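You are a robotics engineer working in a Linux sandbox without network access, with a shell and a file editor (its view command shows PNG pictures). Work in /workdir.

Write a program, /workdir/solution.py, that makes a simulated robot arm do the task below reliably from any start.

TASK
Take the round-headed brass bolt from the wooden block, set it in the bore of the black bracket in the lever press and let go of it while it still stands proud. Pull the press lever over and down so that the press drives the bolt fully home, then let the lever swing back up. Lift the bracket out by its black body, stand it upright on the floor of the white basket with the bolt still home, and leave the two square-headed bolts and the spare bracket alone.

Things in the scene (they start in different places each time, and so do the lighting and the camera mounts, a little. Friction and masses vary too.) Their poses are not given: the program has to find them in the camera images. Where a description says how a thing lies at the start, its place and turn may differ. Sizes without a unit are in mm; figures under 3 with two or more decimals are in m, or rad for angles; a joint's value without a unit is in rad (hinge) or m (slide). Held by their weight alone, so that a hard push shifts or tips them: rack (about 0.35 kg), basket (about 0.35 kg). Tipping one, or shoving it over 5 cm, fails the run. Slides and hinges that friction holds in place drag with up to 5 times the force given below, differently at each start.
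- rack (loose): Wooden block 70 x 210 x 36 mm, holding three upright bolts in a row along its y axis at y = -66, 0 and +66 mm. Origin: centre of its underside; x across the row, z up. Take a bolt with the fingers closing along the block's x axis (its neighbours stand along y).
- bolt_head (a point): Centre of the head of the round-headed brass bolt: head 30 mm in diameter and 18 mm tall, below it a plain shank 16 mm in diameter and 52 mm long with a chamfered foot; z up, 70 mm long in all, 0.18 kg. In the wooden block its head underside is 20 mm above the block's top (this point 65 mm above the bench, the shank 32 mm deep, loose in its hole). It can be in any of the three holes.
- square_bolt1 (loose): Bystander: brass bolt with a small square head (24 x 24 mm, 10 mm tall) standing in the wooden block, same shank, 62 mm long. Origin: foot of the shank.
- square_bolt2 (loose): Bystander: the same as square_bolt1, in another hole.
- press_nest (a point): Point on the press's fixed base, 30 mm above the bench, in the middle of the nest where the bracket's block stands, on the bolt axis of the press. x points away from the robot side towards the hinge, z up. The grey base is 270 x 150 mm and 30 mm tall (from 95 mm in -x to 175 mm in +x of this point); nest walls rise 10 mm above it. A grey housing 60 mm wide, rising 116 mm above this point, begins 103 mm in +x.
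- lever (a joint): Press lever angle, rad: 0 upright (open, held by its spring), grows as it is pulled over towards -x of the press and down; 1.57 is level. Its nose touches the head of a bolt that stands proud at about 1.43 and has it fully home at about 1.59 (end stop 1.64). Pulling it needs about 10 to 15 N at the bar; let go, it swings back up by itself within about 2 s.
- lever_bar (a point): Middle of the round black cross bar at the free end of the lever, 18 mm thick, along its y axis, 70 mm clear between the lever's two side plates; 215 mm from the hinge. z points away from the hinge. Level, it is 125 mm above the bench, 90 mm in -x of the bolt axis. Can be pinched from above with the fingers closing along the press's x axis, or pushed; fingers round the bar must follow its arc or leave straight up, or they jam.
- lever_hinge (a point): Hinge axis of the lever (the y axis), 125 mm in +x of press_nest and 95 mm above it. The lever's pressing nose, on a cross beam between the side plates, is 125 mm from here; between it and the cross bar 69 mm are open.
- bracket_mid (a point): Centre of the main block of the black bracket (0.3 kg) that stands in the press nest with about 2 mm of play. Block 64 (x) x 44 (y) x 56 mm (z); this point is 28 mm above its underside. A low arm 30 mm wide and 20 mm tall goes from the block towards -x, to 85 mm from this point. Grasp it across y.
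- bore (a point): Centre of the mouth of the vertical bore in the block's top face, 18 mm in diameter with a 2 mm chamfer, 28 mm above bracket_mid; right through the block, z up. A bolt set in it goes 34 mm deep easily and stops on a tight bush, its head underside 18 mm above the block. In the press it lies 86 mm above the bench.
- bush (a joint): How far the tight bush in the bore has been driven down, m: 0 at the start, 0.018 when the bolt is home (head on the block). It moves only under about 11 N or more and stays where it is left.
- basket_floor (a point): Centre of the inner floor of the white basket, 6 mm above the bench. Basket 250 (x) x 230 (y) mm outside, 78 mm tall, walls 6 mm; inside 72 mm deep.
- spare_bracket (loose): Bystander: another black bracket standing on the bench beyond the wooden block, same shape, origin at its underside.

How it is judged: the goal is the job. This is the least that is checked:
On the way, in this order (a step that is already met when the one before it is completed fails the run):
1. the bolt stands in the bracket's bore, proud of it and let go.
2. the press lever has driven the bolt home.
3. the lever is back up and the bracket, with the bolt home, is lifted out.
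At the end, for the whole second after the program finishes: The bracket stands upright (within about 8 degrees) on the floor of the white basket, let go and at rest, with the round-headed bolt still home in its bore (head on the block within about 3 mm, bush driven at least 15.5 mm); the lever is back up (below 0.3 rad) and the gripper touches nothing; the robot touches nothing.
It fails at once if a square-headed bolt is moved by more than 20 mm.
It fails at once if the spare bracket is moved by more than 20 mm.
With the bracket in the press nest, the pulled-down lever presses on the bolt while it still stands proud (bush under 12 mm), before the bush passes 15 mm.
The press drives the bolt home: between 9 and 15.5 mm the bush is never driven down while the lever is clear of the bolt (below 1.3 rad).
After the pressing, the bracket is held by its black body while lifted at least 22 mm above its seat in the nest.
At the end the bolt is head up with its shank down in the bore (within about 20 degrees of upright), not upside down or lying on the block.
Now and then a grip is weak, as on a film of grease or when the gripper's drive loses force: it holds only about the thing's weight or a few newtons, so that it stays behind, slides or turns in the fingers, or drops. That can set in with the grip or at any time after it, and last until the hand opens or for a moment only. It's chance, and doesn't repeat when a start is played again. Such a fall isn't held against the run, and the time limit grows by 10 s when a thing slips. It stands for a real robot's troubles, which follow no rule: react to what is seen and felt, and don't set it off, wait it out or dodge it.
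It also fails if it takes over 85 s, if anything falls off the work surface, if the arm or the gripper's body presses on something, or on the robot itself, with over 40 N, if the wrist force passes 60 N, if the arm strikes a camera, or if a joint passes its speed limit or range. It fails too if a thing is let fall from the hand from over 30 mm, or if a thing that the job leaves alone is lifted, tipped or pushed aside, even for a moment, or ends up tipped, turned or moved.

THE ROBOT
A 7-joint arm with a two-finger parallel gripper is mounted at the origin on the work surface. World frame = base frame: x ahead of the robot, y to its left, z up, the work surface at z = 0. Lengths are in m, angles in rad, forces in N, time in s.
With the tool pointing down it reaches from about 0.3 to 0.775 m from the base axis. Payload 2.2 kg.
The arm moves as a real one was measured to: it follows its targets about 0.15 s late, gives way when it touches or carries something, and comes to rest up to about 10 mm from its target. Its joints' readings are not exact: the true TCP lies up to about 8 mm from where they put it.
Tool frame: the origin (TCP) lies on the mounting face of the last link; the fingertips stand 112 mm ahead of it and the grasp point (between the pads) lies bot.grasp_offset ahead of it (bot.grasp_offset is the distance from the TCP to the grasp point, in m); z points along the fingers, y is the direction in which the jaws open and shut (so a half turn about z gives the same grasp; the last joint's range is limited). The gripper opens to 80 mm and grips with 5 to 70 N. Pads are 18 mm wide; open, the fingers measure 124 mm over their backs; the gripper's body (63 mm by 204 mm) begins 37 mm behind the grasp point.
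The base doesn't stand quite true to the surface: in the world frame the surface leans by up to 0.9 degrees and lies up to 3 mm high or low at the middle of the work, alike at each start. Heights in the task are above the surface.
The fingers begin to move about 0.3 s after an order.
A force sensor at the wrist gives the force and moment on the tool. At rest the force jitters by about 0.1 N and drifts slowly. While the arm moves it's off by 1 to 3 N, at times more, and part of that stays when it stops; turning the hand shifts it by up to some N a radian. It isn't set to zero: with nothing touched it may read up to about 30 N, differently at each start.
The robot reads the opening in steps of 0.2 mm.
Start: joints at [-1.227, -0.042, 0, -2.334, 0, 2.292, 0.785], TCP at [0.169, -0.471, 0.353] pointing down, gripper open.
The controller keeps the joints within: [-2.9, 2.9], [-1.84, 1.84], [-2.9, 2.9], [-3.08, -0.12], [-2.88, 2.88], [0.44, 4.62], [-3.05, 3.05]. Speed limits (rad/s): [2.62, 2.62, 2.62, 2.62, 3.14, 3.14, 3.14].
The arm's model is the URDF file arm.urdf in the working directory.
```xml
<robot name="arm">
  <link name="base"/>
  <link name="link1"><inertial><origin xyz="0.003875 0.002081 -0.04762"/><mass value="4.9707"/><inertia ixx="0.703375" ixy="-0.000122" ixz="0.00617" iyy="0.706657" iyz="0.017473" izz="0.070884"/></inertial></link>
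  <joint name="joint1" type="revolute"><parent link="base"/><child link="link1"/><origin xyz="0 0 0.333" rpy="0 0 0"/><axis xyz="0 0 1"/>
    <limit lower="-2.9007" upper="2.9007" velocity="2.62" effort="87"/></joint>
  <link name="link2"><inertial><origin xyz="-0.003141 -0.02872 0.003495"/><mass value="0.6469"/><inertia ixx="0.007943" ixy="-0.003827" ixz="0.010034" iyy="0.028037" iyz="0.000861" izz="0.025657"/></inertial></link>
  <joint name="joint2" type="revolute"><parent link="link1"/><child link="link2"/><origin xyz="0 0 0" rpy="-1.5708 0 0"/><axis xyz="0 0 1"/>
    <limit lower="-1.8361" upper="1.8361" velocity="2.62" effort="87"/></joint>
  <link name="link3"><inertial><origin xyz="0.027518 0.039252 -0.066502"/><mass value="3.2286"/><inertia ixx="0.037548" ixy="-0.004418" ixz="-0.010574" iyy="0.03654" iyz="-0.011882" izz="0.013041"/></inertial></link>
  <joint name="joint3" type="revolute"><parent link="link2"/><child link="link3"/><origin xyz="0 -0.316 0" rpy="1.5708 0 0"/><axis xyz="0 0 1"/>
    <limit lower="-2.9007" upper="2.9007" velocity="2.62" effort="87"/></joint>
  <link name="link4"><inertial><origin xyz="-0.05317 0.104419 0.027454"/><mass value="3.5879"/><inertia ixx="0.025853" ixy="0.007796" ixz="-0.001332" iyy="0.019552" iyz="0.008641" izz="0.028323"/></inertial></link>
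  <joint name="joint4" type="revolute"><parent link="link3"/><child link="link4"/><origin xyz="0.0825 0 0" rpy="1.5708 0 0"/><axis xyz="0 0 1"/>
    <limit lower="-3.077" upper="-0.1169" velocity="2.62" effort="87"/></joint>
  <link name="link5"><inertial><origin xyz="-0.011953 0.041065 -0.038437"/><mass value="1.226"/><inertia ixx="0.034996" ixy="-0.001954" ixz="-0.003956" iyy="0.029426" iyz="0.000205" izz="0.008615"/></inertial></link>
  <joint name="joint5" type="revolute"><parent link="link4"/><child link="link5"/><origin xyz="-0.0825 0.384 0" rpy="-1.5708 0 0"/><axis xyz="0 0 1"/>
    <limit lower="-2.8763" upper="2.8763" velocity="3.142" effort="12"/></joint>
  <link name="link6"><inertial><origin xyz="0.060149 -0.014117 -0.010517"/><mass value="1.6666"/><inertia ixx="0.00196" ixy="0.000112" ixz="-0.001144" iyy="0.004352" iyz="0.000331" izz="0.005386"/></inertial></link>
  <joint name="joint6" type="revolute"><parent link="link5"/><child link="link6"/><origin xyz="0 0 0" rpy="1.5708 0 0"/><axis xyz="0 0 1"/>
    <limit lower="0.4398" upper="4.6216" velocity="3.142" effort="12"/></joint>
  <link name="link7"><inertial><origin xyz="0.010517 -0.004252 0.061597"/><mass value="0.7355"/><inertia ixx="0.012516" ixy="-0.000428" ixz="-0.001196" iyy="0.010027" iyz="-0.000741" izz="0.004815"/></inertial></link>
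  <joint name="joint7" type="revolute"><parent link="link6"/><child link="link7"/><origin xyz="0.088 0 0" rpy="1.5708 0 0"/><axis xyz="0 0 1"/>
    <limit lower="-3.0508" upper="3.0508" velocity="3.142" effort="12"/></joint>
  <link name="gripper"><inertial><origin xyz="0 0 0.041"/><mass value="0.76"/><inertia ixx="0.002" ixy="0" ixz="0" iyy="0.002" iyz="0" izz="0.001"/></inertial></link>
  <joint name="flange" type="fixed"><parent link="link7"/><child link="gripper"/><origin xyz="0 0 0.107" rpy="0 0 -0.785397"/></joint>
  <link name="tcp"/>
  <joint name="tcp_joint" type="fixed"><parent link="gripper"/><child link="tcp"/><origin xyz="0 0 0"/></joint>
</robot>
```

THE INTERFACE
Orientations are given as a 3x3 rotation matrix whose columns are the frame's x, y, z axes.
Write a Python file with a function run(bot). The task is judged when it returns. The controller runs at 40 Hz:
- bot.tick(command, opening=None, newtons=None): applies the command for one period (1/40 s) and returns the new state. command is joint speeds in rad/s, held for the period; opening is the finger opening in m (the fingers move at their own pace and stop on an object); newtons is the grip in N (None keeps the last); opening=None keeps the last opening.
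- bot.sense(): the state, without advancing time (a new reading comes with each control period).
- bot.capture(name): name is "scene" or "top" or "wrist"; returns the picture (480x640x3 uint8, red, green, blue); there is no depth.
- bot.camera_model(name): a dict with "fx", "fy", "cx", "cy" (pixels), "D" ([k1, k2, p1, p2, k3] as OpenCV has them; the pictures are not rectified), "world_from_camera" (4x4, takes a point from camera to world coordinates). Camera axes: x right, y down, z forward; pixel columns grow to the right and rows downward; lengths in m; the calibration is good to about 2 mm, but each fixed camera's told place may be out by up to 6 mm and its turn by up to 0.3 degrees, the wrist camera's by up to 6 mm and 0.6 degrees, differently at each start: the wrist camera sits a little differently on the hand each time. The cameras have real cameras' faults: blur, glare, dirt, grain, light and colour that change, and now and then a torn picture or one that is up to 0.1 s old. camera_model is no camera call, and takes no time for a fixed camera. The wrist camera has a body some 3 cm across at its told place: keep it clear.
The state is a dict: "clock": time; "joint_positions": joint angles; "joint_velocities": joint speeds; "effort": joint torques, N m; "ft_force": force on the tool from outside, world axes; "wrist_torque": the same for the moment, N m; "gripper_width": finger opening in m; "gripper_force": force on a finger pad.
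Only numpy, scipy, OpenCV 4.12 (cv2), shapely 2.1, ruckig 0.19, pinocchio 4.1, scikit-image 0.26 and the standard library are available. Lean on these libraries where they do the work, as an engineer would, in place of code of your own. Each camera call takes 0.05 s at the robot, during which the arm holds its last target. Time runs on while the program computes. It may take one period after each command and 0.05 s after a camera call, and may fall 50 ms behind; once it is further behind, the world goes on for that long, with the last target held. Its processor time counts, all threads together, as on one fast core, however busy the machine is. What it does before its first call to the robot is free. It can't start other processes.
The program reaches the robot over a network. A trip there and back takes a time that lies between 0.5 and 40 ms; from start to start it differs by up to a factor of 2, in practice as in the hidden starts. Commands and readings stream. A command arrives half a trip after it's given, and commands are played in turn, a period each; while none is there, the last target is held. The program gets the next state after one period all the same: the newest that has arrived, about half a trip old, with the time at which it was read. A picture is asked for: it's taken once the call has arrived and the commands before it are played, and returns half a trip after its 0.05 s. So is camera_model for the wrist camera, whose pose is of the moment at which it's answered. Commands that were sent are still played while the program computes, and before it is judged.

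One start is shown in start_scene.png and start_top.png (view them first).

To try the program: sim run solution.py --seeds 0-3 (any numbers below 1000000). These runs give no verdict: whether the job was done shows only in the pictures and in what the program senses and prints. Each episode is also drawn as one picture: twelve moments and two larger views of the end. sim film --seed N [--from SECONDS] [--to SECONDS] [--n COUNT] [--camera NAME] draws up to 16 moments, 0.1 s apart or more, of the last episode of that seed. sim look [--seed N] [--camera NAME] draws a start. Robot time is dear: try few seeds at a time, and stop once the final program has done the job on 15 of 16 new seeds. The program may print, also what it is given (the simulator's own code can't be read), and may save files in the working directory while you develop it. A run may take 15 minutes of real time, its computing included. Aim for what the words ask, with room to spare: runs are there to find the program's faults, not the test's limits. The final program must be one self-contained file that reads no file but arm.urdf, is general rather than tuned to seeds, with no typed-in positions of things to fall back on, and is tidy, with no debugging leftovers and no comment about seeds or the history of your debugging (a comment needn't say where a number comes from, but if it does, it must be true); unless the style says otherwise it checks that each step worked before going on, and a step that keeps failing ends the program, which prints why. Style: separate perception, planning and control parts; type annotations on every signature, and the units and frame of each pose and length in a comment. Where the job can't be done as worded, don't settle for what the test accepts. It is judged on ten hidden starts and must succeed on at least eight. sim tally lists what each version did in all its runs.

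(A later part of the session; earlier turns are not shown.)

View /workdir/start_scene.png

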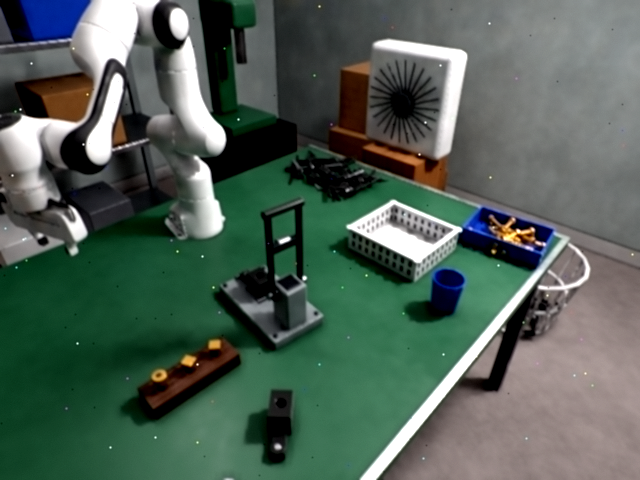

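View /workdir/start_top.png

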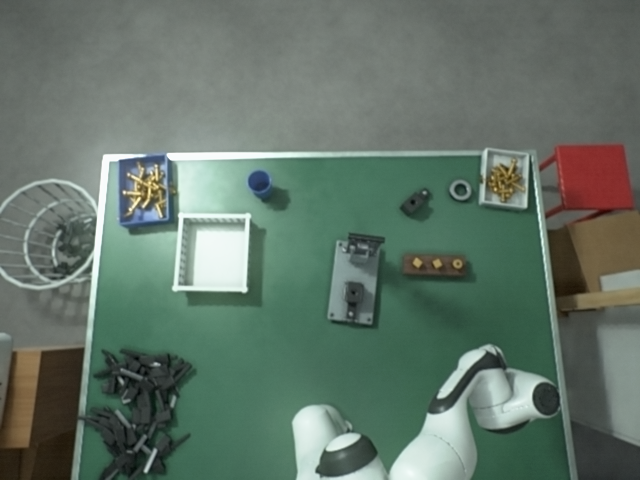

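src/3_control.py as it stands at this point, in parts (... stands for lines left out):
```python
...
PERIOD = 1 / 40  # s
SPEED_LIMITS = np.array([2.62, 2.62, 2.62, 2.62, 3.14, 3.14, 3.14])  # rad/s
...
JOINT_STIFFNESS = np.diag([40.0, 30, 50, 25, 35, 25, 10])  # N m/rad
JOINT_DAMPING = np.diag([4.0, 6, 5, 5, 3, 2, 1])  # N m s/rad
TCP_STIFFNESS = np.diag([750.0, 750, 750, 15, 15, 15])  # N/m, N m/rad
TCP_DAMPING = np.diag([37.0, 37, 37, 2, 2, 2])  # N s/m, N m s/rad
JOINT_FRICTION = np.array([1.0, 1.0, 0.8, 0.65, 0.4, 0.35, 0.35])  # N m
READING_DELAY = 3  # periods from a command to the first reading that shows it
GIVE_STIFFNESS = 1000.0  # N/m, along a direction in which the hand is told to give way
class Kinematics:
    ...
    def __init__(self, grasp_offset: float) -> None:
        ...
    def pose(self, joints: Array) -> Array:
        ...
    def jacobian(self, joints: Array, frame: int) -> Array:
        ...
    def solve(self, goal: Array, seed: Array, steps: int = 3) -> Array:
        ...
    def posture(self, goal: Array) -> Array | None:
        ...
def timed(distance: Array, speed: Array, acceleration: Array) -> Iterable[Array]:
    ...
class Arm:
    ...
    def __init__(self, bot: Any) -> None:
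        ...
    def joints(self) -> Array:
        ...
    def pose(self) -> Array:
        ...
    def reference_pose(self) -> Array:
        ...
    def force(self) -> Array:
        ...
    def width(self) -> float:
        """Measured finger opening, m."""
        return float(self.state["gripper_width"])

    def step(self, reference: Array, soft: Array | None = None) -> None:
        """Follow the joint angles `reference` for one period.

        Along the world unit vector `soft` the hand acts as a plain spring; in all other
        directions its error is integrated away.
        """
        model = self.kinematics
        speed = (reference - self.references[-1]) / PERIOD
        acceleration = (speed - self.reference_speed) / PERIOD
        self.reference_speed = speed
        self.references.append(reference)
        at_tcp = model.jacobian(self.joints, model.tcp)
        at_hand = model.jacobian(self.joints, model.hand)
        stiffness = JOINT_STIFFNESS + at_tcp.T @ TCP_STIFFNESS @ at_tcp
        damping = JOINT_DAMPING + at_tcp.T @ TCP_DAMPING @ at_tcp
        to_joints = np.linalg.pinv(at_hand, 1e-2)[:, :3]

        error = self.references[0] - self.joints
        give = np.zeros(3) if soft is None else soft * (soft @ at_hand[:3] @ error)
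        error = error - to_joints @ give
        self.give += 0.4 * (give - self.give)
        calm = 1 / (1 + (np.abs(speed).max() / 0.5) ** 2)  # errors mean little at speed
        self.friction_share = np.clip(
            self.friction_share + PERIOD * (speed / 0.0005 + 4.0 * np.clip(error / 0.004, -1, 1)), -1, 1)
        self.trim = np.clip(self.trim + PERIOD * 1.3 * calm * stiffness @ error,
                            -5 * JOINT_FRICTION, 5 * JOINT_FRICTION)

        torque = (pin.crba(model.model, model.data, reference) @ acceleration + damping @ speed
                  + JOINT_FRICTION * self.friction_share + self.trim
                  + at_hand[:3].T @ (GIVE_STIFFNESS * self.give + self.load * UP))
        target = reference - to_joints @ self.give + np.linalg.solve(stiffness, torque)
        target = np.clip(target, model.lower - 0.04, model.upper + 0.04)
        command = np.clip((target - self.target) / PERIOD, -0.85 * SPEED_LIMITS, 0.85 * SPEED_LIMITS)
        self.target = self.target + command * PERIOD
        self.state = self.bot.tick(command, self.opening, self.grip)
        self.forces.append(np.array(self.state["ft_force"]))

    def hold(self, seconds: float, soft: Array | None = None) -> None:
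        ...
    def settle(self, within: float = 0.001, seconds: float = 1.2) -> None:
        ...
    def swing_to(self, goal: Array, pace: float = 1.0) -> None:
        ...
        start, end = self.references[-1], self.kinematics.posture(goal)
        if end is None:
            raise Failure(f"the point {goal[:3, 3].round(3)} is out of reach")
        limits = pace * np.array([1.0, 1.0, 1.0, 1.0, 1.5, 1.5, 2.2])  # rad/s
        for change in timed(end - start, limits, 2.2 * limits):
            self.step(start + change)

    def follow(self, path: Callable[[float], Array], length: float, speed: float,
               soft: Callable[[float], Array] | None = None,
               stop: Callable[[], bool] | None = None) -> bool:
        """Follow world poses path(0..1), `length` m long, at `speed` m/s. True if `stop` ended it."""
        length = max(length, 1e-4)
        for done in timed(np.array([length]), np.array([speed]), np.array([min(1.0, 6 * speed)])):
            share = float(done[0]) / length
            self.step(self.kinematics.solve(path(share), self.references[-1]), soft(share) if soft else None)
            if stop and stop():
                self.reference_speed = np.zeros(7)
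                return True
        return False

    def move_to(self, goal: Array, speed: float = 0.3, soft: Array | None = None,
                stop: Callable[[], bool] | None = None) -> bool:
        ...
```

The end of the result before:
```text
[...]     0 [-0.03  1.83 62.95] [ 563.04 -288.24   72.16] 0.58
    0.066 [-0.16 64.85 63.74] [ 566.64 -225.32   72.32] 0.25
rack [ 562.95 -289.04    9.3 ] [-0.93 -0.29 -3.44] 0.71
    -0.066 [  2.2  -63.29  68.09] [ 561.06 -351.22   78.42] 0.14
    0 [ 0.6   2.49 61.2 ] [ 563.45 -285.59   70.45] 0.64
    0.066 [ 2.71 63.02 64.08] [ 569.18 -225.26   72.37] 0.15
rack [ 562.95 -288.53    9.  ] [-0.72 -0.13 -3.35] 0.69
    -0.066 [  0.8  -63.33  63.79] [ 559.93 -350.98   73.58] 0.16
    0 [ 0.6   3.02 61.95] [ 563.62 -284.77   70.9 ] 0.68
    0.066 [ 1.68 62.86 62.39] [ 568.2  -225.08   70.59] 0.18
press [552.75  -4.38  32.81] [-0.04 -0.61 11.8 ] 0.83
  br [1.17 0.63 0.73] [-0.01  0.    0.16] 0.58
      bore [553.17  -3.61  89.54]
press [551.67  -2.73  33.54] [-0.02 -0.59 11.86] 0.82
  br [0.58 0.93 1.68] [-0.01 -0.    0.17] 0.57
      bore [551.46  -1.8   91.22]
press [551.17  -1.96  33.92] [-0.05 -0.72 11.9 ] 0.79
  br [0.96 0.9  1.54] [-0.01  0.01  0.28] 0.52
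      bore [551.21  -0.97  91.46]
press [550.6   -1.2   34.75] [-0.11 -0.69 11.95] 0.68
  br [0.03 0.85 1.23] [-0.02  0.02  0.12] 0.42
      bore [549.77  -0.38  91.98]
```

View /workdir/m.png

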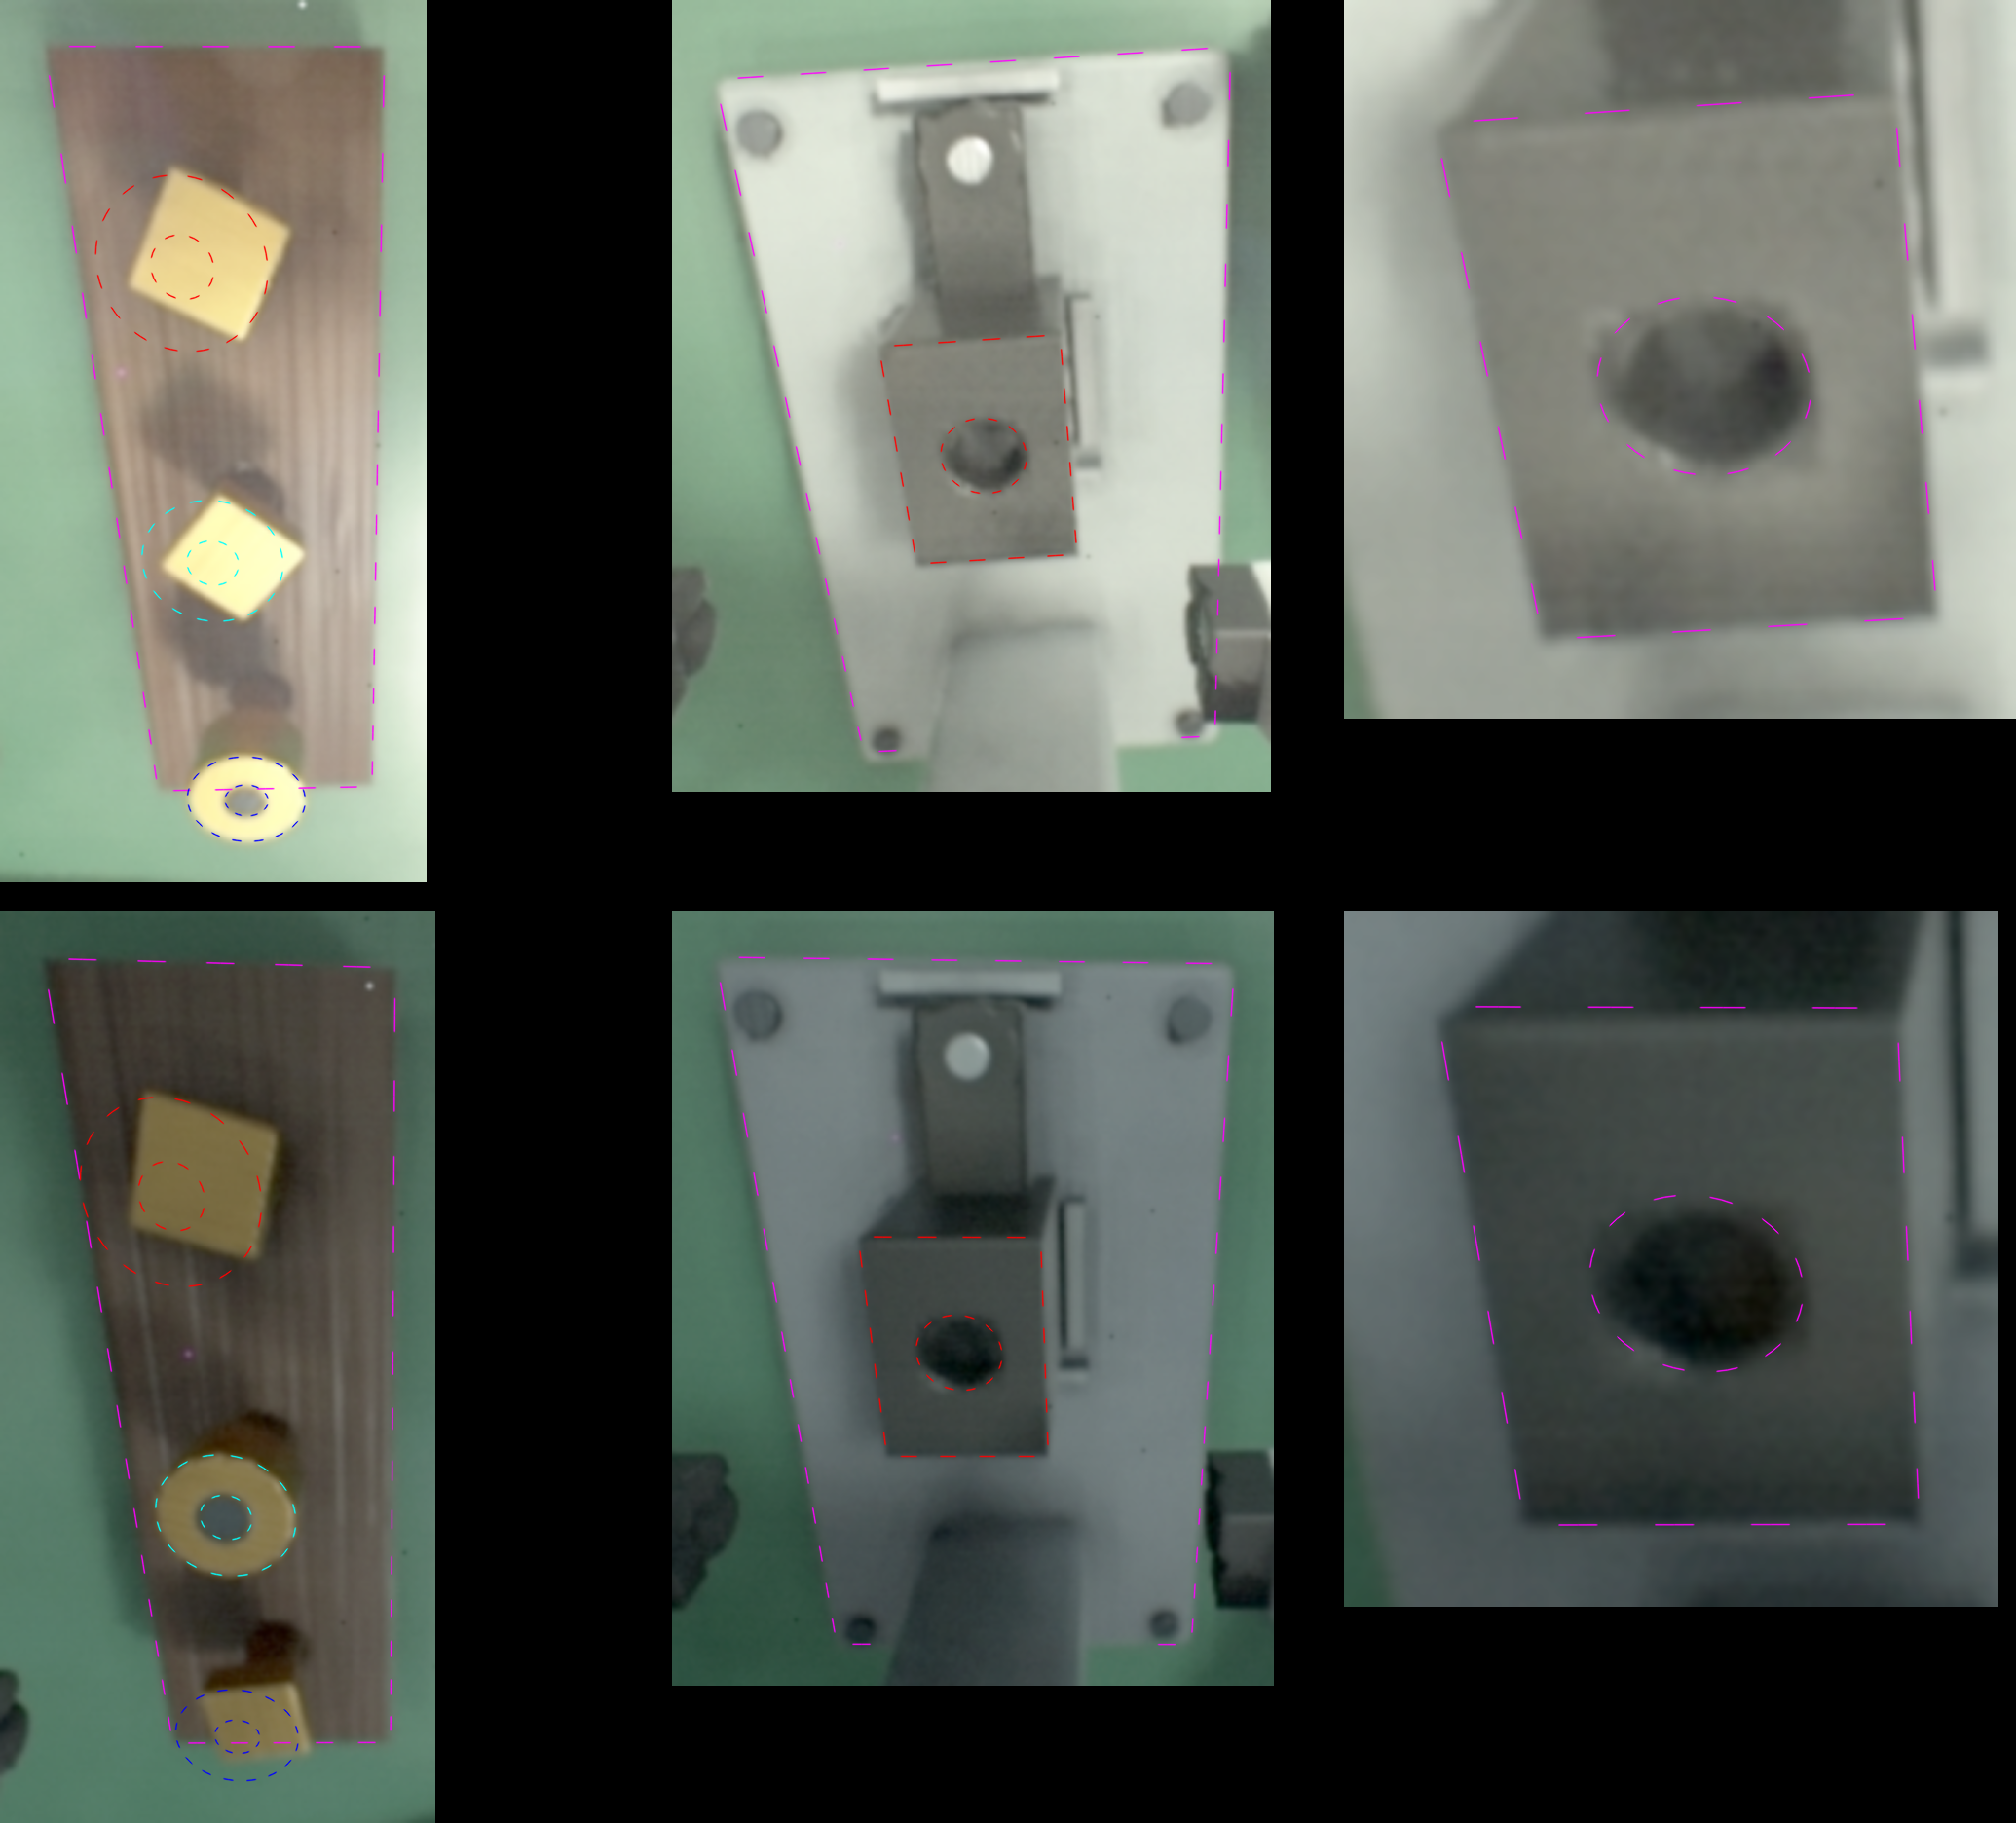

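```bash
cd /workdir; cat > src/1b_things.py <<'E'
# ---- The things, each in the frame that the task gives it; m --------------------------

RACK_SIZE, RACK_TOP = (0.070, 0.210), 0.036
RACK_HEADS = [(0.0, y, 0.065) for y in (-0.066, 0.0, 0.066)]  # where the round head's centre can be
HEAD_RADIUS, HEAD_HALF_HEIGHT, SOCKET_RADIUS = 0.015, 0.009, 0.0055
SHANK_RADIUS = 0.008
FOOT = np.array([0.0, 0.0, -0.061])  # bolt frame, whose origin is the head's centre
BASE_X, BASE_HALF_Y, BASE_TOP = (-0.095, 0.175), 0.075, 0.030  # press frame: origin in the nest
HINGE = np.array([0.125, 0.0, 0.095])  # press frame
LEVER_LENGTH, BAR_RADIUS, LEVER_HALF_GAP = 0.215, 0.009, 0.035
LEVER_HOME = 1.59  # rad
BLOCK_HALF_X, BLOCK_HALF_Y, BLOCK_TOP = 0.032, 0.022, 0.056  # bracket frame: origin under the bore
BRACKET_MIDDLE_X = -0.0265  # halfway between the ends of block and arm
BORE = np.array([0.0, 0.0, BLOCK_TOP])
BORE_DEPTH, BUSH_TRAVEL = 0.034, 0.018
BASKET_RIM_SIZE, BASKET_RIM, BASKET_FLOOR = (0.256, 0.236), 0.078, 0.006
BOLT_WEIGHT, BRACKET_WEIGHT = 1.8, 2.9  # N
FINGERTIP = 0.0086  # hand frame, z

SEEN = 0.35  # least support of a fit that is believed


def find_rectangle(view: View, feature: Array, size: Sequence[float], height: float, turn: float,
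                   taken: Sequence[tuple[Array, float]]) -> Fit:
    """Seek a level rectangle, `height` (m) up, in which the image `feature` is higher than around it.

    It is within the arm's reach, turned by `turn` (rad) at most, and its centre lies outside the
    `taken` circles (world pose, radius in m). The pose is that of its centre, in the world.
    """
    cell, cells = 0.004, 380
    best = Fit(np.eye(4), 0.0)
    steps = (np.arange(cells) - cells // 2) * cell
    origin = np.array([0.5, 0.0])
    ground = np.stack([*np.meshgrid(origin[0] + steps, origin[1] + steps), np.full((cells, cells), height)], axis=-1)
    plan = cv2.remap(feature, view.project(ground).astype(np.float32), None, cv2.INTER_LINEAR,
                     borderMode=cv2.BORDER_REPLICATE)
    distance = np.hypot(ground[..., 0], ground[..., 1])
    allowed = (distance > 0.3) & (distance < 0.82) & (ground[..., 0] > 0.15)
    for pose, radius in taken:
        allowed &= np.linalg.norm(ground[..., :2] - pose[:2, 3], axis=-1) > radius
    half_x, half_y = (round(length / 2 / cell) for length in size)
    for yaw in np.arange(-turn, turn, np.radians(3)):
        warp = cv2.getRotationMatrix2D((cells // 2, cells // 2), np.degrees(yaw), 1.0)
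        turned = cv2.warpAffine(plan, warp, (cells, cells), borderMode=cv2.BORDER_REPLICATE)
        score = cv2.warpAffine(allowed.astype(np.float32), warp, (cells, cells), flags=cv2.INTER_NEAREST)
        for axis, half, side in ((1, half_x, (1, 2 * half_y + 1)), (0, half_y, (2 * half_x + 1, 1))):
            rise = cv2.blur(np.tanh(cv2.Sobel(turned, -1, axis, 1 - axis, ksize=5, scale=1 / 7)), side)
            score *= np.maximum(np.roll(rise, half, axis), 0.01) * np.maximum(-np.roll(rise, -half, axis), 0.01)
        _, peak, _, (column, row) = cv2.minMaxLoc(score)
        if peak**0.25 > best.support:
            best = Fit(pose_at(*origin, height, yaw) @ pose_at(steps[column], steps[row]), peak**0.25)
    return best


@dataclass
class Layout:
    """World poses of the fixed things."""

    rack: Array
    press: Array
    basket: Array  # centre of the inner floor


def find_layout(view: View) -> Layout | None:
    """Rough poses (to some 15 mm) from the top camera: three rectangles that aren't bench-green."""
    red, green, blue = cv2.split(np.log(view.image + 12))
    basket = find_rectangle(view, 1.5 * red - green, BASKET_RIM_SIZE, BASKET_RIM, np.pi / 4, [])
    rack = find_rectangle(view, red - green, RACK_SIZE, RACK_TOP, np.pi / 2, [(basket.pose, 0.15)])
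    base = find_rectangle(view, red + 0.5 * blue - 1.5 * green, (np.ptp(BASE_X), 2 * BASE_HALF_Y), BASE_TOP,
                          np.pi / 4, [(basket.pose, 0.17), (rack.pose, 0.1)])
    if min(basket.support, rack.support, base.support) < 0.2:
        return None
    return Layout(rack.pose @ pose_at(z=-RACK_TOP), base.pose @ pose_at(-np.mean(BASE_X)),
                  basket.pose @ pose_at(z=BASKET_FLOOR - BASKET_RIM))


def finger_edges(width: float) -> Array:
    """Edges of both fingertips that the wrist camera sees, hand frame, m."""
    # Ends in mm, as measured in wrist pictures; y counts outwards from the pad's face.
    edges = [((8.75, 1.5, 5.4), (8.75, 12.0, 5.4), 3), ((8.75, 9.2, 4.0), (8.75, 9.3, -8.0), 3),
             ((8.75, 14.1, 4.0), (8.75, 14.3, -7.0), 2), ((7.5, 7.9, -9.4), (-7.5, 7.9, -9.4), 3),
             ((-7.95, 1.5, -9.4), (-7.95, 7.0, -9.4), 2)]
    one = np.concatenate([line(*edge) for edge in edges]) / 1000 + [0, width / 2, 0]
    return np.concatenate([one, one * [1, -1, 1]])


def hand_solids(hand: Array, width: float) -> list[Array]:
    """Convex solids of the fingers and the gripper's body, given the hand's pose and opening (m)."""
    pad = box((-0.009, 0.009), (0.0, 0.014), (-0.010, 0.006))
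    stem = np.concatenate([box((-0.009, 0.009), (0.008, 0.016), (-0.010,)),
                           box((-0.011, 0.011), (0.008, 0.027), (-0.040,))])
    fingers = [(part + [0, width / 2, 0]) * [1, side, 1] for part in (pad, stem) for side in (1, -1)]
    body = box((-0.02, 0.028), (-0.1, 0.1), (-0.045, -0.037))
    return [apply(hand, solid) for solid in (*fingers, body)]


def bolt_solids(bolt: Array) -> list[Array]:
    """Convex solids of the head and the shank of a bolt at the given pose."""
    head = [circle(HEAD_RADIUS, z, 4) for z in (-HEAD_HALF_HEIGHT, HEAD_HALF_HEIGHT)]
    shank = [circle(SHANK_RADIUS, z, 4) for z in (-HEAD_HALF_HEIGHT, FOOT[2])]
    return [apply(bolt, np.concatenate(part)) for part in (head, shank)]


def fit_visible(view: View, pieces: Array, guess: Array, spread: Sequence[float], solids: Sequence[Array]) -> Fit:
    """Like fit_edges, leaving out the pieces that the `solids` hide."""
    return fit_edges(view, pieces[view.unhidden(apply(guess, pieces), solids, 2.0)], guess, spread)


def head_edges() -> Array:
    """Rim and socket of the round head's top face, bolt frame."""
    return np.concatenate([circle(HEAD_RADIUS, HEAD_HALF_HEIGHT, 20), circle(SOCKET_RADIUS, HEAD_HALF_HEIGHT, 8)])


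def flank_edges(eye: Array, radius: float, top: float, bottom: float, count: int) -> Array:
    """Outline of a cylinder on the z axis between two heights (m), seen from the point `eye`."""
    bearing, opening = np.arctan2(eye[1], eye[0]), np.arccos(min(1.0, radius / np.hypot(*eye[:2])))
    sides = [radius * np.array([np.cos(angle), np.sin(angle)]) for angle in (bearing - opening, bearing + opening)]
    return np.concatenate([line((*side, top), (*side, bottom), count) for side in sides])


def bolt_edges(view: View, bolt: Array) -> Array:
    """Edges of the whole bolt, bolt frame, as they show if its pose is about `bolt`."""
    eye = apply(np.linalg.inv(bolt), view.camera[:3, 3])
    rings = [circle(HEAD_RADIUS, -HEAD_HALF_HEIGHT, 20), circle(SHANK_RADIUS, FOOT[2] + 0.002, 10)]
    collar, foot = (ring[ring[:, SAMPLES // 2, :2] @ eye[:2] > 0.35 * np.hypot(*eye[:2]) * np.hypot(*ring[0, 0, :2])]
                    for ring in rings)
    shank = np.concatenate([flank_edges(eye, SHANK_RADIUS, -HEAD_HALF_HEIGHT, FOOT[2] + 0.002, 8), foot])
    shank = shank[view.unhidden(apply(bolt, shank), bolt_solids(bolt)[:1], 1.0)]
    return np.concatenate([head_edges(), collar, shank])


def block_edges() -> Array:
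    """Edges of the top face of the bracket's block, bracket frame."""
    return rectangle(-BLOCK_HALF_X, BLOCK_HALF_X, BLOCK_HALF_Y, BLOCK_TOP, 0.008)


def find_mount(view: View, width: float) -> Fit:
    """The wrist camera's true pose on the hand, from the fingertips in a view in the hand frame."""
    fingers = fit_edges(view, finger_edges(width), np.eye(4), (0.009, 0.009, 0.009, 0.002, 0.002, 0.006))
    return Fit(np.linalg.inv(fingers.pose) @ view.camera, fingers.support)


def find_rack(view: View, guess: Array, solids: Sequence[Array]) -> Fit:
    """The rack's pose, from the outline of its top."""
    outline = rectangle(-RACK_SIZE[0] / 2, RACK_SIZE[0] / 2, RACK_SIZE[1] / 2, RACK_TOP, 0.014)
    return fit_visible(view, outline, guess, (0.025, 0.025, 0.015, 0.02, 0.02, 0.09), solids)


def find_head(view: View, guess: Array, spread: Sequence[float], solids: Sequence[Array]) -> Fit:
    """The upright bolt's pose, from its head's top; `spread` is the doubt in x, y, z, m."""
    return fit_visible(view, head_edges(), guess, (*spread, 0.02, 0.02, 0.0), solids)


def find_held_bolt(view: View, hand: Array, solids: Sequence[Array]) -> Fit:
    """The pose of the bolt that hangs in the fingers, where it may have slid or turned."""
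    guess = hand @ pose_at(roll=np.pi)
    head = fit_visible(view, head_edges(), guess, (0.006, 0.002, 0.012, 0.02, 0.25, 0.0), solids)
    return fit_visible(view, bolt_edges(view, head.pose), head.pose, (0.002, 0.001, 0.002, 0.015, 0.06, 0.0), solids)


def find_press(view: View, guess: Array, doubt: float, solids: Sequence[Array]) -> Fit:
    """The press's pose, from the outline of its base; the guess may be `doubt` (m) out."""
    outline = rectangle(*BASE_X, BASE_HALF_Y, 0.0, 0.018)
    housing = apply(guess, box((0.103, 0.165), (-0.032, 0.032), (0.0, 0.116)))
    return fit_visible(view, outline, guess, (doubt, doubt, 0.6 * doubt, 0.02, 0.02, 4 * doubt), [*solids, housing])


def find_nested_bracket(view: View, press: Array, solids: Sequence[Array]) -> Fit:
    """The pose of the bracket, within its play in the nest."""
    return fit_visible(view, block_edges(), press, (0.004, 0.004, 0.0015, 0.003, 0.003, 0.05), solids)


class Eyes:
    """Takes pictures with the arm at rest and knows where the wrist camera sits on the hand."""

    def __init__(self, bot: Any, hand: Array) -> None:
        self.bot = bot
        self.wrist_model = bot.camera_model("wrist")
        self.told_mount = np.linalg.inv(hand) @ self.wrist_model["world_from_camera"]  # hand frame
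        self.mount = self.told_mount

    def picture(self, name: str) -> Array:
        """A picture with its grain smoothed."""
        return cv2.GaussianBlur(self.bot.capture(name).astype(np.float32), (0, 0), 0.6)

    def fixed(self, name: str) -> View:
        """A fixed camera's view, in the world."""
        model = self.bot.camera_model(name)
        return View(self.picture(name), model, model["world_from_camera"])

    def wrist(self, hand: Array) -> View:
        """The wrist camera's view, in the frame in which the hand's pose is given."""
        return View(self.picture("wrist"), self.wrist_model, hand @ self.mount)

    def calibrate(self, width: float) -> bool:
        """Correct the wrist camera's mount from the fingers, `width` (m) apart. True if they were seen."""
        fit = find_mount(View(self.picture("wrist"), self.wrist_model, self.told_mount), width)
        if fit.support > SEEN:
            self.mount = fit.pose
        return fit.support > SEEN


E
cat > src/2_plan.py <<'E'
# ======================================================================================
# Planning
# ======================================================================================

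Path = Callable[[float], Array]  # share of the way, 0..1, to a world pose of the hand

WRIST_TURN = 2.9  # rad, the last joint's range with a margin
# Seen from above, m: the gripper with its camera (hand frame), and the press's tall parts (press frame).
HAND_PLAN = [box((-0.034, 0.034), (-0.104, 0.104), (0.0,)), box((-0.05, 0.10), (-0.02, 0.045), (0.0,))]
TOWER_PLAN = box((0.100, 0.170), (-0.058, 0.058), (0.1,))
LEVER_START, LEVER_PRESS = -0.17, 1.33  # rad, fingertips' angle about the hinge: behind the bar, ready to press


def wrist_angle(point: Array, yaw: float) -> float:
    """The last joint's angle (rad) for a hand that points down at a world point with this yaw."""
    return wrapped(np.pi / 4 + np.arctan2(point[1], point[0]) - yaw)


def reachable_yaw(point: Array, yaw: float) -> float:
    """The nearest yaw that the last joint allows at a world point, unwrapped along that joint's range."""
    return np.pi / 4 + np.arctan2(point[1], point[0]) - np.clip(wrist_angle(point, yaw), -WRIST_TURN, WRIST_TURN)


def tower_clearance(hand: Array, press: Array) -> float:
    """Gap (m), seen from above, between the hand and the press's lever and housing; world poses."""
    tower = shapely.MultiPoint(apply(press, TOWER_PLAN)[:, :2]).convex_hull
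    return min(tower.distance(shapely.MultiPoint(apply(hand, part)[:, :2]).convex_hull) for part in HAND_PLAN)


def rack_yaw(layout: Layout) -> float:
    """Hand yaw (rad) for the rack: jaws along its x, clear of the press, least turn to the press after."""
    def merit(option: tuple[float, float]) -> float:
        yaw = yaw_of(layout.rack) + sum(option)
        heads = apply(layout.rack, RACK_HEADS)
        gap = min(tower_clearance(hand_at(head, yaw), layout.press) for head in heads)
        return min(gap, 0.035) - 0.02 * abs(option[1]) - 0.001 * wrist_angle(heads[1], yaw)

    options = itertools.product((np.pi / 2, -np.pi / 2), (0.0, -0.2, 0.2, -0.4, 0.4))
    return yaw_of(layout.rack) + sum(max(options, key=merit))


def carry_path(start: Array, end: Array, press: Array) -> tuple[Path, float]:
    """A path between two world poses, bowed towards the robot to clear the lever, and its length, m."""
    yaws = [reachable_yaw(pose[:3, 3], yaw_of(pose)) for pose in (start, end)]
    tilts = [pose_at(*pose[:3, 3], yaw=yaw) for pose, yaw in zip((start, end), yaws)]
    tilts = [np.linalg.inv(level) @ pose for level, pose in zip(tilts, (start, end))]

    def bowed(bow: float) -> Path:
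        def path(share: float) -> Array:
            point = start[:3, 3] + share * (end[:3, 3] - start[:3, 3]) - 4 * bow * share * (1 - share) * press[:3, 0]
            return pose_at(*point, yaw=yaws[0] + share * (yaws[1] - yaws[0])) @ blend(*tilts, share)
        return path

    def merit(bow: float) -> float:
        gap = min(tower_clearance(bowed(bow)(share), press) for share in np.linspace(0.1, 0.9, 9))
        return min(gap, 0.035) - 0.01 * bow

    bow = max((0.0, 0.03, 0.06, 0.1), key=merit)
    length = np.hypot(np.linalg.norm(end[:3, 3] - start[:3, 3]), 2 * bow)
    return bowed(bow), max(length, 0.17 * abs(yaws[1] - yaws[0]))


def over_press(press: Array, point: Sequence[float], lean: float = 0.0) -> Array:
    """World pose of the hand at a point of the press frame (m), jaws along y, camera towards the robot."""
    world = apply(press, point)
    return press @ hand_at(point, reachable_yaw(world, yaw_of(press) + np.pi) - yaw_of(press), lean)


def lever_pose(press: Array, angle: float, lift: float = 0.0) -> Array:
    """World pose of the shut hand with its fingertips `angle` (rad) round the hinge, `lift` (m) outside the arc.

    With the lever upright the fingers reach down behind the bar, leaning to gain reach. As it comes
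    over they straighten and draw back, so that the bar rolls under their tips.
    """
    early = 1 - np.clip((angle - LEVER_START) / (1.15 - LEVER_START), 0.0, 1.0)
    radius = LEVER_LENGTH - 0.012 * early + lift
    tips = HINGE + radius * np.array([-np.sin(angle), 0.0, np.cos(angle)])
    return over_press(press, tips, 0.35 * early**2 * (3 - 2 * early)) @ pose_at(z=-FINGERTIP)


def lever_direction(press: Array, angle: float) -> Array:
    """World unit vector along which the bar is pulled at this lever angle (rad)."""
    return press[:3, :3] @ [-np.cos(angle), 0.0, -np.sin(angle)]


E
python - <<'E'
s=open('/workdir/src/3_control.py').read()
s=s.replace('''        Along the world unit vector `soft` the hand acts as a plain spring; in all other
        directions its error is integrated away.''','''        Along `soft` (a world unit vector, or several at right angles as rows) the hand acts as a
        plain spring; in all other directions its error is integrated away.''')
s=s.replace("give = np.zeros(3) if soft is None else soft * (soft @ at_hand[:3] @ error)","axes = np.zeros((1, 3)) if soft is None else np.atleast_2d(soft)\n        give = axes.T @ axes @ at_hand[:3] @ error")
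s=s.replace("def follow(self, path: Callable[[float], Array],","def follow(self, path: Path,")
open('/workdir/src/3_control.py','w').write(s)
E
cat > src/4_job.py <<'E'
ANY_WAY=np.eye(3)
def run(bot):
    np.set_printoptions(precision=1,suppress=True,linewidth=170)
    cv2.setNumThreads(1)
    arm=Arm(bot); eyes=Eyes(bot,arm.pose)
    def P(*a): print(round(arm.state['clock'],2),*a); NOTES.append((arm.state['clock'],a))
    def S(n,f,ref=np.eye(4)):
        T=np.linalg.inv(ref)@f.pose; P(n,T[:3,3]*1000,np.degrees(pin.rpy.matrixToRpy(T[:3,:3])),round(f.support,2)); return f.pose
    def look():
        arm.settle(); h=arm.pose; P('err',(h-arm.reference_pose)[:3,3]*1000); return eyes.wrist(h),h,hand_solids(h,arm.width)
    L=find_layout(eyes.fixed('top'))
    yaw=rack_yaw(L)
    arm.swing_to(hand_at(L.rack[:3,3]+[0,0,.17],yaw))
    arm.settle(.003); eyes.calibrate(arm.width)
    v,h,so=look(); rack=S('rack',find_rack(v,L.rack,so))
    bolt=S('bolt',max((find_head(v,rack@pose_at(*p),(.003,.003,.002),so) for p in RACK_HEADS),key=lambda f:f.support))
    G=lambda b,z: shifted(rack@hand_at([0,0,0],yaw-yaw_of(rack)),b[:3,3]-rack[:3,3]+z*rack[:3,2])
    arm.move_to(G(bolt,.035)); arm.opening=.055
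    v,h,so=look(); bolt=S('bolt',find_head(v,bolt,(.004,.004,.002),so))
    arm.move_to(G(bolt,0),.08); v,h,so=look(); S('bolt in hand',find_head(v,bolt,(.004,.004,.002),so),h)
    arm.opening=0; arm.grip=50; arm.hold(.8,ANY_WAY); P('w',arm.width*1000,arm.state['gripper_force'])
    arm.load=BOLT_WEIGHT
    arm.move_to(G(bolt,.04),.1,soft=ANY_WAY); arm.move_to(G(bolt,.12))
    v,h,so=look(); S('held',find_held_bolt(v,h,so),h)
    arm.follow(*carry_path(arm.reference_pose,over_press(L.press,[0,0,.16]),L.press),.35)
    press=L.press;doubt=.025
    for gap in (.025,.012,.012):
        v,h,so=look(); b=S('held',find_held_bolt(v,h,so),h); so+=bolt_solids(b)
        press=S('press',find_press(v,press,doubt,so)); doubt=.005; br=S('br',find_nested_bracket(v,press,so),press)
        off=apply(br,BORE)-apply(b,FOOT); P('off',off*1000)
        foot=apply(np.linalg.inv(h)@b,FOOT)
        goal=over_press(press,[0,0,0]); goal=shifted(goal,apply(br,BORE)-apply(goal,foot))
        arm.move_to(shifted(goal,gap*press[:3,2]),.1)
    arm.settle(); f0=arm.force
    end=shifted(goal,-BORE_DEPTH*press[:3,2])
    r=arm.follow(lambda s,a=arm.reference_pose:blend(a,end,s),.046,.03,lambda s:UP if s<.25 else ANY_WAY,lambda:(arm.force-f0)[2]>7)
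    arm.hold(.2,ANY_WAY); P('ins',r,(arm.pose-end)[:3,3]*1000,arm.force-f0)
    arm.opening=.06; arm.load=0; arm.hold(.6,ANY_WAY)
    arm.move_to(over_press(press,[0,0,.14]))
    def check():
        v,h,so=look(); p=S('press',find_press(v,press,.005,so)); b=S('head',find_head(v,p@pose_at(z=.074),(.004,.004,.014),so),p); br=S('br',find_nested_bracket(v,p,so+bolt_solids(b)[:1]),p); S('head/br',Fit(b,0),br); return p,br
    press,br=check()
    arm.opening=0; arm.grip=30
    top=lever_pose(press,LEVER_START,.045)
    arm.move_to(over_press(press,[0,0,.36],.2),.4); arm.move_to(top,.4); look()
    arm.move_to(lever_pose(press,LEVER_START),.15); look(); f0=arm.force
    A=lambda s:LEVER_START+s*(LEVER_PRESS-LEVER_START)
    def log():
        n=len(bot.ticks)
        if n%4==0:
            t=apply(np.linalg.inv(press)@arm.pose,[0,0,FINGERTIP])-HINGE
            P('  lev',round(np.arctan2(-t[0],t[2]),3),round(np.hypot(t[0],t[2])*1000,1),t*1000,press[:3,:3].T@(arm.force-f0))
        return np.linalg.norm(arm.force-f0)>45
    arm.follow(lambda s:lever_pose(press,A(s)),.32,.13,lambda s:lever_direction(press,A(s)),log)
    arm.hold(.3,UP); eyes.wrist(arm.pose)
    home=over_press(press,[-.089,0,.1+FINGERTIP])
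    arm.move_to(shifted(home,-.03*UP),.03,UP,log); arm.hold(.1,UP); eyes.wrist(arm.pose)
    arm.move_to(lever_pose(press,LEVER_PRESS),.12,UP,log)
    arm.follow(lambda s:lever_pose(press,A(1-s)),.32,.18,lambda s:lever_direction(press,A(1-s)),log)
    arm.move_to(top,.2); look(); arm.opening=.08
    arm.move_to(over_press(press,[0,0,.36],.2),.4); arm.move_to(over_press(press,[0,0,.12]),.4)
    press,br=check()
    g=br@hand_at([0,0,.046],np.pi)
    arm.move_to(g,.12); arm.settle(); eyes.wrist(arm.pose); f0=arm.force
    arm.opening=0; arm.grip=60; arm.hold(.8,ANY_WAY); P('w',arm.width*1000,arm.state['gripper_force'])
    arm.load=BOLT_WEIGHT+BRACKET_WEIGHT
    arm.move_to(shifted(g,.02*UP),.08,ANY_WAY); arm.move_to(shifted(g,.085*UP)); look(); P('weight',arm.force-f0)
    place=L.basket@hand_at([-BRACKET_MIDDLE_X,0,.046],np.pi)
    arm.follow(*carry_path(arm.reference_pose,shifted(place,.11*UP),press),.35); look()
    arm.move_to(shifted(place,.02*UP),.2); arm.hold(.3); f0=arm.force
    r=arm.move_to(shifted(place,-.025*UP),.03,UP,lambda:(arm.force-f0)[2]>6); P('placed',r,(arm.pose-place)[:3,3]*1000)
    arm.opening=.075; arm.load=0; arm.hold(.7,ANY_WAY); arm.move_to(shifted(place,.11*UP),.2); look()
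E
cat > build.sh <<'E'
cat src/[0-4]*.py > solution.py; cat solution.py rec.py > dev_run.py
E
sh build.sh; sim run dev_run.py --seeds 2
```

```text
seed 2: ran (48.5 s, 0.42 s of it while the program computed)
  peaks (forces smoothed over 0.04 s; joint_speed as a share of its limit): {'wrist_N': 39.62, 'joint_speed': 0.61}
  printed:
    1.87 err [-0.2  0.8  0.2]
    1.87 rack [ 425.8 -405.7   10.4] [ -1.7  -0.4 -45.1] 0.64
    1.87 bolt [ 425.9 -404.8   73.8] [ -1.2  -0.6 -45.1] 0.51
    3.88 err [ 1.  -0.5 -1.5]
    3.88 bolt [ 424.2 -403.9   71.8] [ -1.1  -1.1 -45.1] 0.56
    4.9 err [-0.4  0.5  0.2]
    4.9 bolt in hand [-0.4 -0.2  0.3] [-179.6    0.9   87.1] 0.56
    5.75 w 28.938000000000002 49.979452192783356
    8.1 err [-0.2  0.2 -0.1]
    8.1 held [ 1.6 -0.9 -2.5] [179.3  -3.    0. ] 0.58
    10.25 err [-0.3  0.4 -0.2]
    10.25 held [ 1.7 -0.8 -1.8] [179.2  -0.5  -0. ] 0.58
    10.25 press [568.3  57.6  32.9] [-0.1 -0.7 -7.7] 0.83
    10.25 br [0.8 0.4 1. ] [-0.  -0.  -0.6] 0.72
    10.25 off [ -0.9  -4.4 -40.7]
    11.53 err [-0.8  0.6  0. ]
    11.53 held [ 1.6 -0.8 -2. ] [179.5  -1.5  -0. ] 0.52
    11.53 press [567.8  58.   32.9] [-0.1 -0.8 -7.6] 0.85
    11.53 br [1.2 0.3 0.8] [-0. -0.  0.] 0.65
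    11.53 off [  0.2  -0.1 -25.4]
    13.23 err [-0.3  0.1 -1. ]
    13.23 held [ 1.5 -0.9 -1.8] [179.5  -1.   -0. ] 0.5
    13.23 press [567.1  58.4  33.1] [-0.1 -0.8 -7.6] 0.89
    13.23 br [1.7 0.3 1.1] [ 0.  -0.  -0.2] 0.63
    13.23 off [  0.7   0.3 -10.3]
    16.46 ins False [-1.2  0.1  1.6] [-0.1 -0.1  0.1]
    18.61 err [ 0.2 -0.3  0.5]
    18.61 press [567.3  58.2  33. ] [ 0.  -0.6 -7.7] 0.84
    18.61 head [ 0.1  0.8 82. ] [-0.1  0.1  0. ] 0.66
    18.61 br [-0.3  0.9  0.8] [-0.  -0.  -0.5] 0.51
    18.61 head/br [ 0.4 -0.1 81.2] [-0.1  0.1  0.5] 0
    20.91 err [-0.5 -0.2  0.6]
    22.16 err [-0.   0.1 -1. ]
    22.31   lev -0.171 202.1 [ 34.4   0.1 199.1] [0.1 0.1 0.1]
    22.41   lev -0.169 202.3 [ 34.    0.1 199.4] [ 0.5 -0.  -0. ]
    22.51   lev -0.143 202.4 [ 28.9   0.3 200.4] [ 1.  -0.1 -0.3]
    22.61   lev -0.093 202.7 [ 18.8   0.5 201.8] [ 3.3 -0.3 -1.1]
    22.71   lev -0.036 202.5 [  7.3   0.7 202.4] [ 2.9  0.3 -0.9]
    22.81   lev 0.021 202.2 [ -4.2   1.  202.2] [ 2.5  0.1 -1. ]
    22.91   lev 0.08 201.9 [-16.1   1.1 201.2] [ 2.6  0.5 -1.4]
    23.01   lev 0.142 201.9 [-28.6   1.  199.8] [ 2.6  0.7 -1.8]
    23.11   lev 0.205 202.3 [-41.2   0.7 198.1] [ 3.   0.8 -1.8]
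    23.21   lev 0.268 202.9 [-53.7   0.5 195.7] [ 3.6  0.9 -1.4]
    23.31   lev 0.33 203.5 [-65.9   0.3 192.5] [ 3.7  1.  -1.9]
    23.41   lev 0.392 203.8 [-77.9   0.2 188.4] [ 4.2  1.5 -2.2]
    23.51   lev 0.454 204.1 [-89.5   0.2 183.4] [ 4.4  1.2 -2.4]
    23.61   lev 0.515 204.3 [-100.6    0.2  177.8] [ 5.3  1.2 -3. ]
    23.71   lev 0.576 204.3 [-111.2    0.3  171.4] [ 5.9  1.4 -3.8]
    23.81   lev 0.636 203.9 [-121.2    0.5  164. ] [ 7.   1.8 -4.3]
    23.91   lev 0.696 203.5 [-130.5    0.7  156.2] [ 7.9  1.8 -5.4]
    24.01   lev 0.756 203.4 [-139.6    0.8  148. ] [ 9.8  1.6 -7. ]
    24.11   lev 0.816 203.1 [-147.9    0.9  139.2] [12.1  2.8 -8.8]
    24.21   lev 0.873 202.8 [-155.5    1.   130.3] [14.4  3.2 -8.3]
    24.31   lev 0.929 202.6 [-162.2    1.2  121.3] [15.3  3.  -8.5]
    24.41   lev 0.983 202.4 [-168.4    1.4  112.2] [17.1  3.6 -8.6]
    24.51   lev 1.037 202.3 [-174.2    1.6  102.9] [19.3  3.8 -8.3]
    24.61   lev 1.094 202.2 [-179.6    1.7   92.8] [20.6  3.9 -7.8]
    24.71   lev 1.152 202.0 [-184.6    1.9   82.1] [20.2  4.  -6.7]
    24.81   lev 1.209 201.9 [-188.9    2.1   71.4] [20.5  4.4 -5.8]
    24.91   lev 1.253 201.9 [-191.7    2.2   63.1] [20.3  4.8 -5.3]
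    25.01   lev 1.265 201.9 [-192.6    2.2   60.7] [21.2  4.6 -5.4]
    25.47   lev 1.27 202.1 [-193.     2.2   59.9] [24.8  4.8 -5.7]
    25.57   lev 1.271 202.1 [-193.1    2.2   59.7] [25.3  4.8 -5.4]
    25.67   lev 1.279 202.2 [-193.7    2.3   58.3] [26.3  5.1 -5.6]
    25.77   lev 1.288 202.3 [-194.3    2.3   56.5] [28.   5.4 -5.7]
    25.87   lev 1.296 202.4 [-194.8    2.3   54.8] [29.4  5.8 -6.2]
    25.97   lev 1.306 202.4 [-195.4    2.4   53. ] [30.4  5.8 -6.1]
    26.07   lev 1.318 202.4 [-196.     2.4   50.7] [30.2  5.8 -5.5]
    26.17   lev 1.331 202.4 [-196.6    2.4   48. ] [29.9  5.5 -5.1]
    26.27   lev 1.345 202.3 [-197.2    2.5   45.3] [29.3  5.6 -4.8]
    26.37   lev 1.359 202.3 [-197.8    2.5   42.6] [29.   5.4 -4.4]
    26.47   lev 1.371 202.3 [-198.3    2.5   40.1] [28.8  5.4 -3.7]
    26.57   lev 1.384 202.3 [-198.7    2.5   37.6] [28.5  5.1 -3.4]
    26.67   lev 1.397 202.2 [-199.2    2.5   35.1] [28.4  5.  -2.1]
    26.77   lev 1.399 202.1 [-199.2    2.6   34.6] [26.2  4.3  3.1]
    26.87   lev 1.4 202.2 [-199.3    2.5   34.3] [27.   4.4  3.5]
    26.97   lev 1.407 202.3 [-199.6    2.5   32.9] [27.8  4.7  3.6]
    27.07   lev 1.42 202.3 [-200.     2.6   30.3] [28.   5.1  3.9]
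    27.17   lev 1.436 202.2 [-200.4    2.6   27.2] [28.   4.9  4.2]
    27.27   lev 1.451 202.2 [-200.8    2.6   24.2] [27.8  4.8  4.4]
    27.37   lev 1.464 202.2 [-201.1    2.6   21.5] [27.2  4.8  5.1]
    27.47   lev 1.477 202.2 [-201.3    2.6   19. ] [27.   4.4  5.5]
    27.57   lev 1.489 202.2 [-201.6    2.6   16.5] [27.3  4.4  5.8]
    27.67   lev 1.502 202.2 [-201.8    2.7   13.9] [27.1  4.3  6.3]
    27.77   lev 1.515 202.2 [-201.9    2.7   11.3] [27.1  4.5  6.7]
    27.87   lev 1.528 202.2 [-202.1    2.7    8.6] [27.   4.2  6.9]
    27.97   lev 1.541 202.2 [-202.1    2.7    6. ] [27.   4.3  7.4]
    28.07   lev 1.548 202.1 [-202.     2.8    4.5] [25.1  3.3 13. ]
    28.17   lev 1.549 202.1 [-202.     2.8    4.5] [23.8  2.9 15.3]
    28.27   lev 1.549 202.1 [-202.1    2.7    4.5] [24.1  2.9 15.5]
    28.52   lev 1.549 202.1 [-202.1    2.8    4.5] [24.4  3.  15.7]
    28.62   lev 1.546 202.2 [-202.1    2.7    5. ] [26.   3.4 11.2]
    28.72   lev 1.541 202.1 [-202.     2.8    6.1] [27.8  3.6  2.1]
    28.82   lev 1.52 202.0 [-201.7    2.8   10.3] [26.5  3.4  0. ]
    28.92   lev 1.478 201.9 [-201.     2.8   18.7] [24.6  2.6 -1.2]
    29.02   lev 1.423 202.0 [-199.7    2.8   29.8] [24.   2.7 -2.1]
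    29.12   lev 1.364 202.1 [-197.8    2.7   41.6] [25.6  2.1 -3.7]
    29.22   lev 1.309 202.3 [-195.4    2.6   52.3] [27.3  2.4 -4.8]
    29.32   lev 1.277 202.4 [-193.7    2.6   58.6] [28.4  2.4 -5.3]
    29.42   lev 1.274 202.4 [-193.5    2.6   59.2] [28.4  2.6 -6.4]
    29.52   lev 1.274 202.4 [-193.5    2.6   59.2] [28.8  2.6 -6.8]
    29.62   lev 1.265 202.3 [-192.9    2.6   61. ] [28.8  2.1 -7.8]
    29.72   lev 1.219 202.4 [-190.1    2.5   69.7] [27.8  1.9 -9.6]
    29.82   lev 1.141 202.7 [-184.3    2.2   84.5] [ 27.7   1.7 -11.7]
    29.92   lev 1.063 202.9 [-177.3    2.    98.6] [ 26.5   1.  -13. ]
    30.02   lev 0.995 203.0 [-170.2    1.8  110.6] [ 24.5   0.1 -13.8]
    30.12   lev 0.925 203.3 [-162.4    1.6  122.3] [ 21.4  -0.4 -14. ]
    30.22   lev 0.852 203.7 [-153.3    1.4  134.2] [ 16.   -0.8 -12.6]
    30.32   lev 0.777 206.1 [-144.5    1.5  147. ] [ 9.9 -1.1 -8.2]
    30.42   lev 0.696 212.9 [-136.5    3.7  163.4] [ 1.1 -0.6 -1. ]
    30.52   lev 0.617 220.0 [-127.3    5.2  179.4] [-0.1  0.1  0.6]
    30.62   lev 0.55 224.8 [-117.4    3.6  191.7] [-0.   0.7 -0. ]
    30.72   lev 0.477 227.0 [-104.3    1.4  201.7] [-1.  -0.1  1.1]
    30.82   lev 0.395 227.0 [-87.3   1.  209.6] [-1.4 -0.1  3.9]
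    30.92   lev 0.31 227.1 [-69.2   0.6 216.3] [-2.  -0.5  6.1]
    31.02   lev 0.225 227.3 [-50.8   0.2 221.6] [-2.1 -1.1  9.3]
    31.12   lev 0.141 227.6 [-32.   -0.3 225.3] [-1.6 -1.  11.5]
    31.22   lev 0.057 227.8 [-12.9  -0.8 227.4] [-0.7 -1.6 14.3]
    31.32   lev -0.027 228.3 [  6.2  -1.3 228.2] [-4.6 -2.4 18.8]
    31.42   lev -0.031 228.3 [  7.1  -1.7 228.2] [-27.   -3.   26.9]
    31.52   lev -0.031 228.1 [  7.1  -1.6 228. ] [-19.6  -1.8  22.6]
    33.34 err [ 2.   0.4 -1.5]
    35.74 err [-0.8  0.1 -0.6]
    35.74 press [566.8  58.5  33.1] [ 0.  -0.8 -7.6] 0.85
    35.74 head [-0.   1.  64.8] [-0.1  0.2  0. ] 0.76
    35.74 br [-0.4  0.9  1.6] [-0.  -0.  -0.8] 0.64
    35.74 head/br [ 0.4  0.1 63.2] [-0.1  0.2  0.8] 0
    38.85 w 43.68000000000001 59.91799280047417
    41.0 err [-0.6  0.4 -0.3]
    41.0 weight [ 0.   0.1 -5.9]
    42.65 err [ 0.7  0.4 -0.5]
    44.83 placed True [0.5 0.  3.2]
    47.08 err [-0.  -0.1  1. ]
    LOG d/log_743520.pkl
seed 2 drawn, picture: /workdir/pics/film_4_2.png
1 run
```

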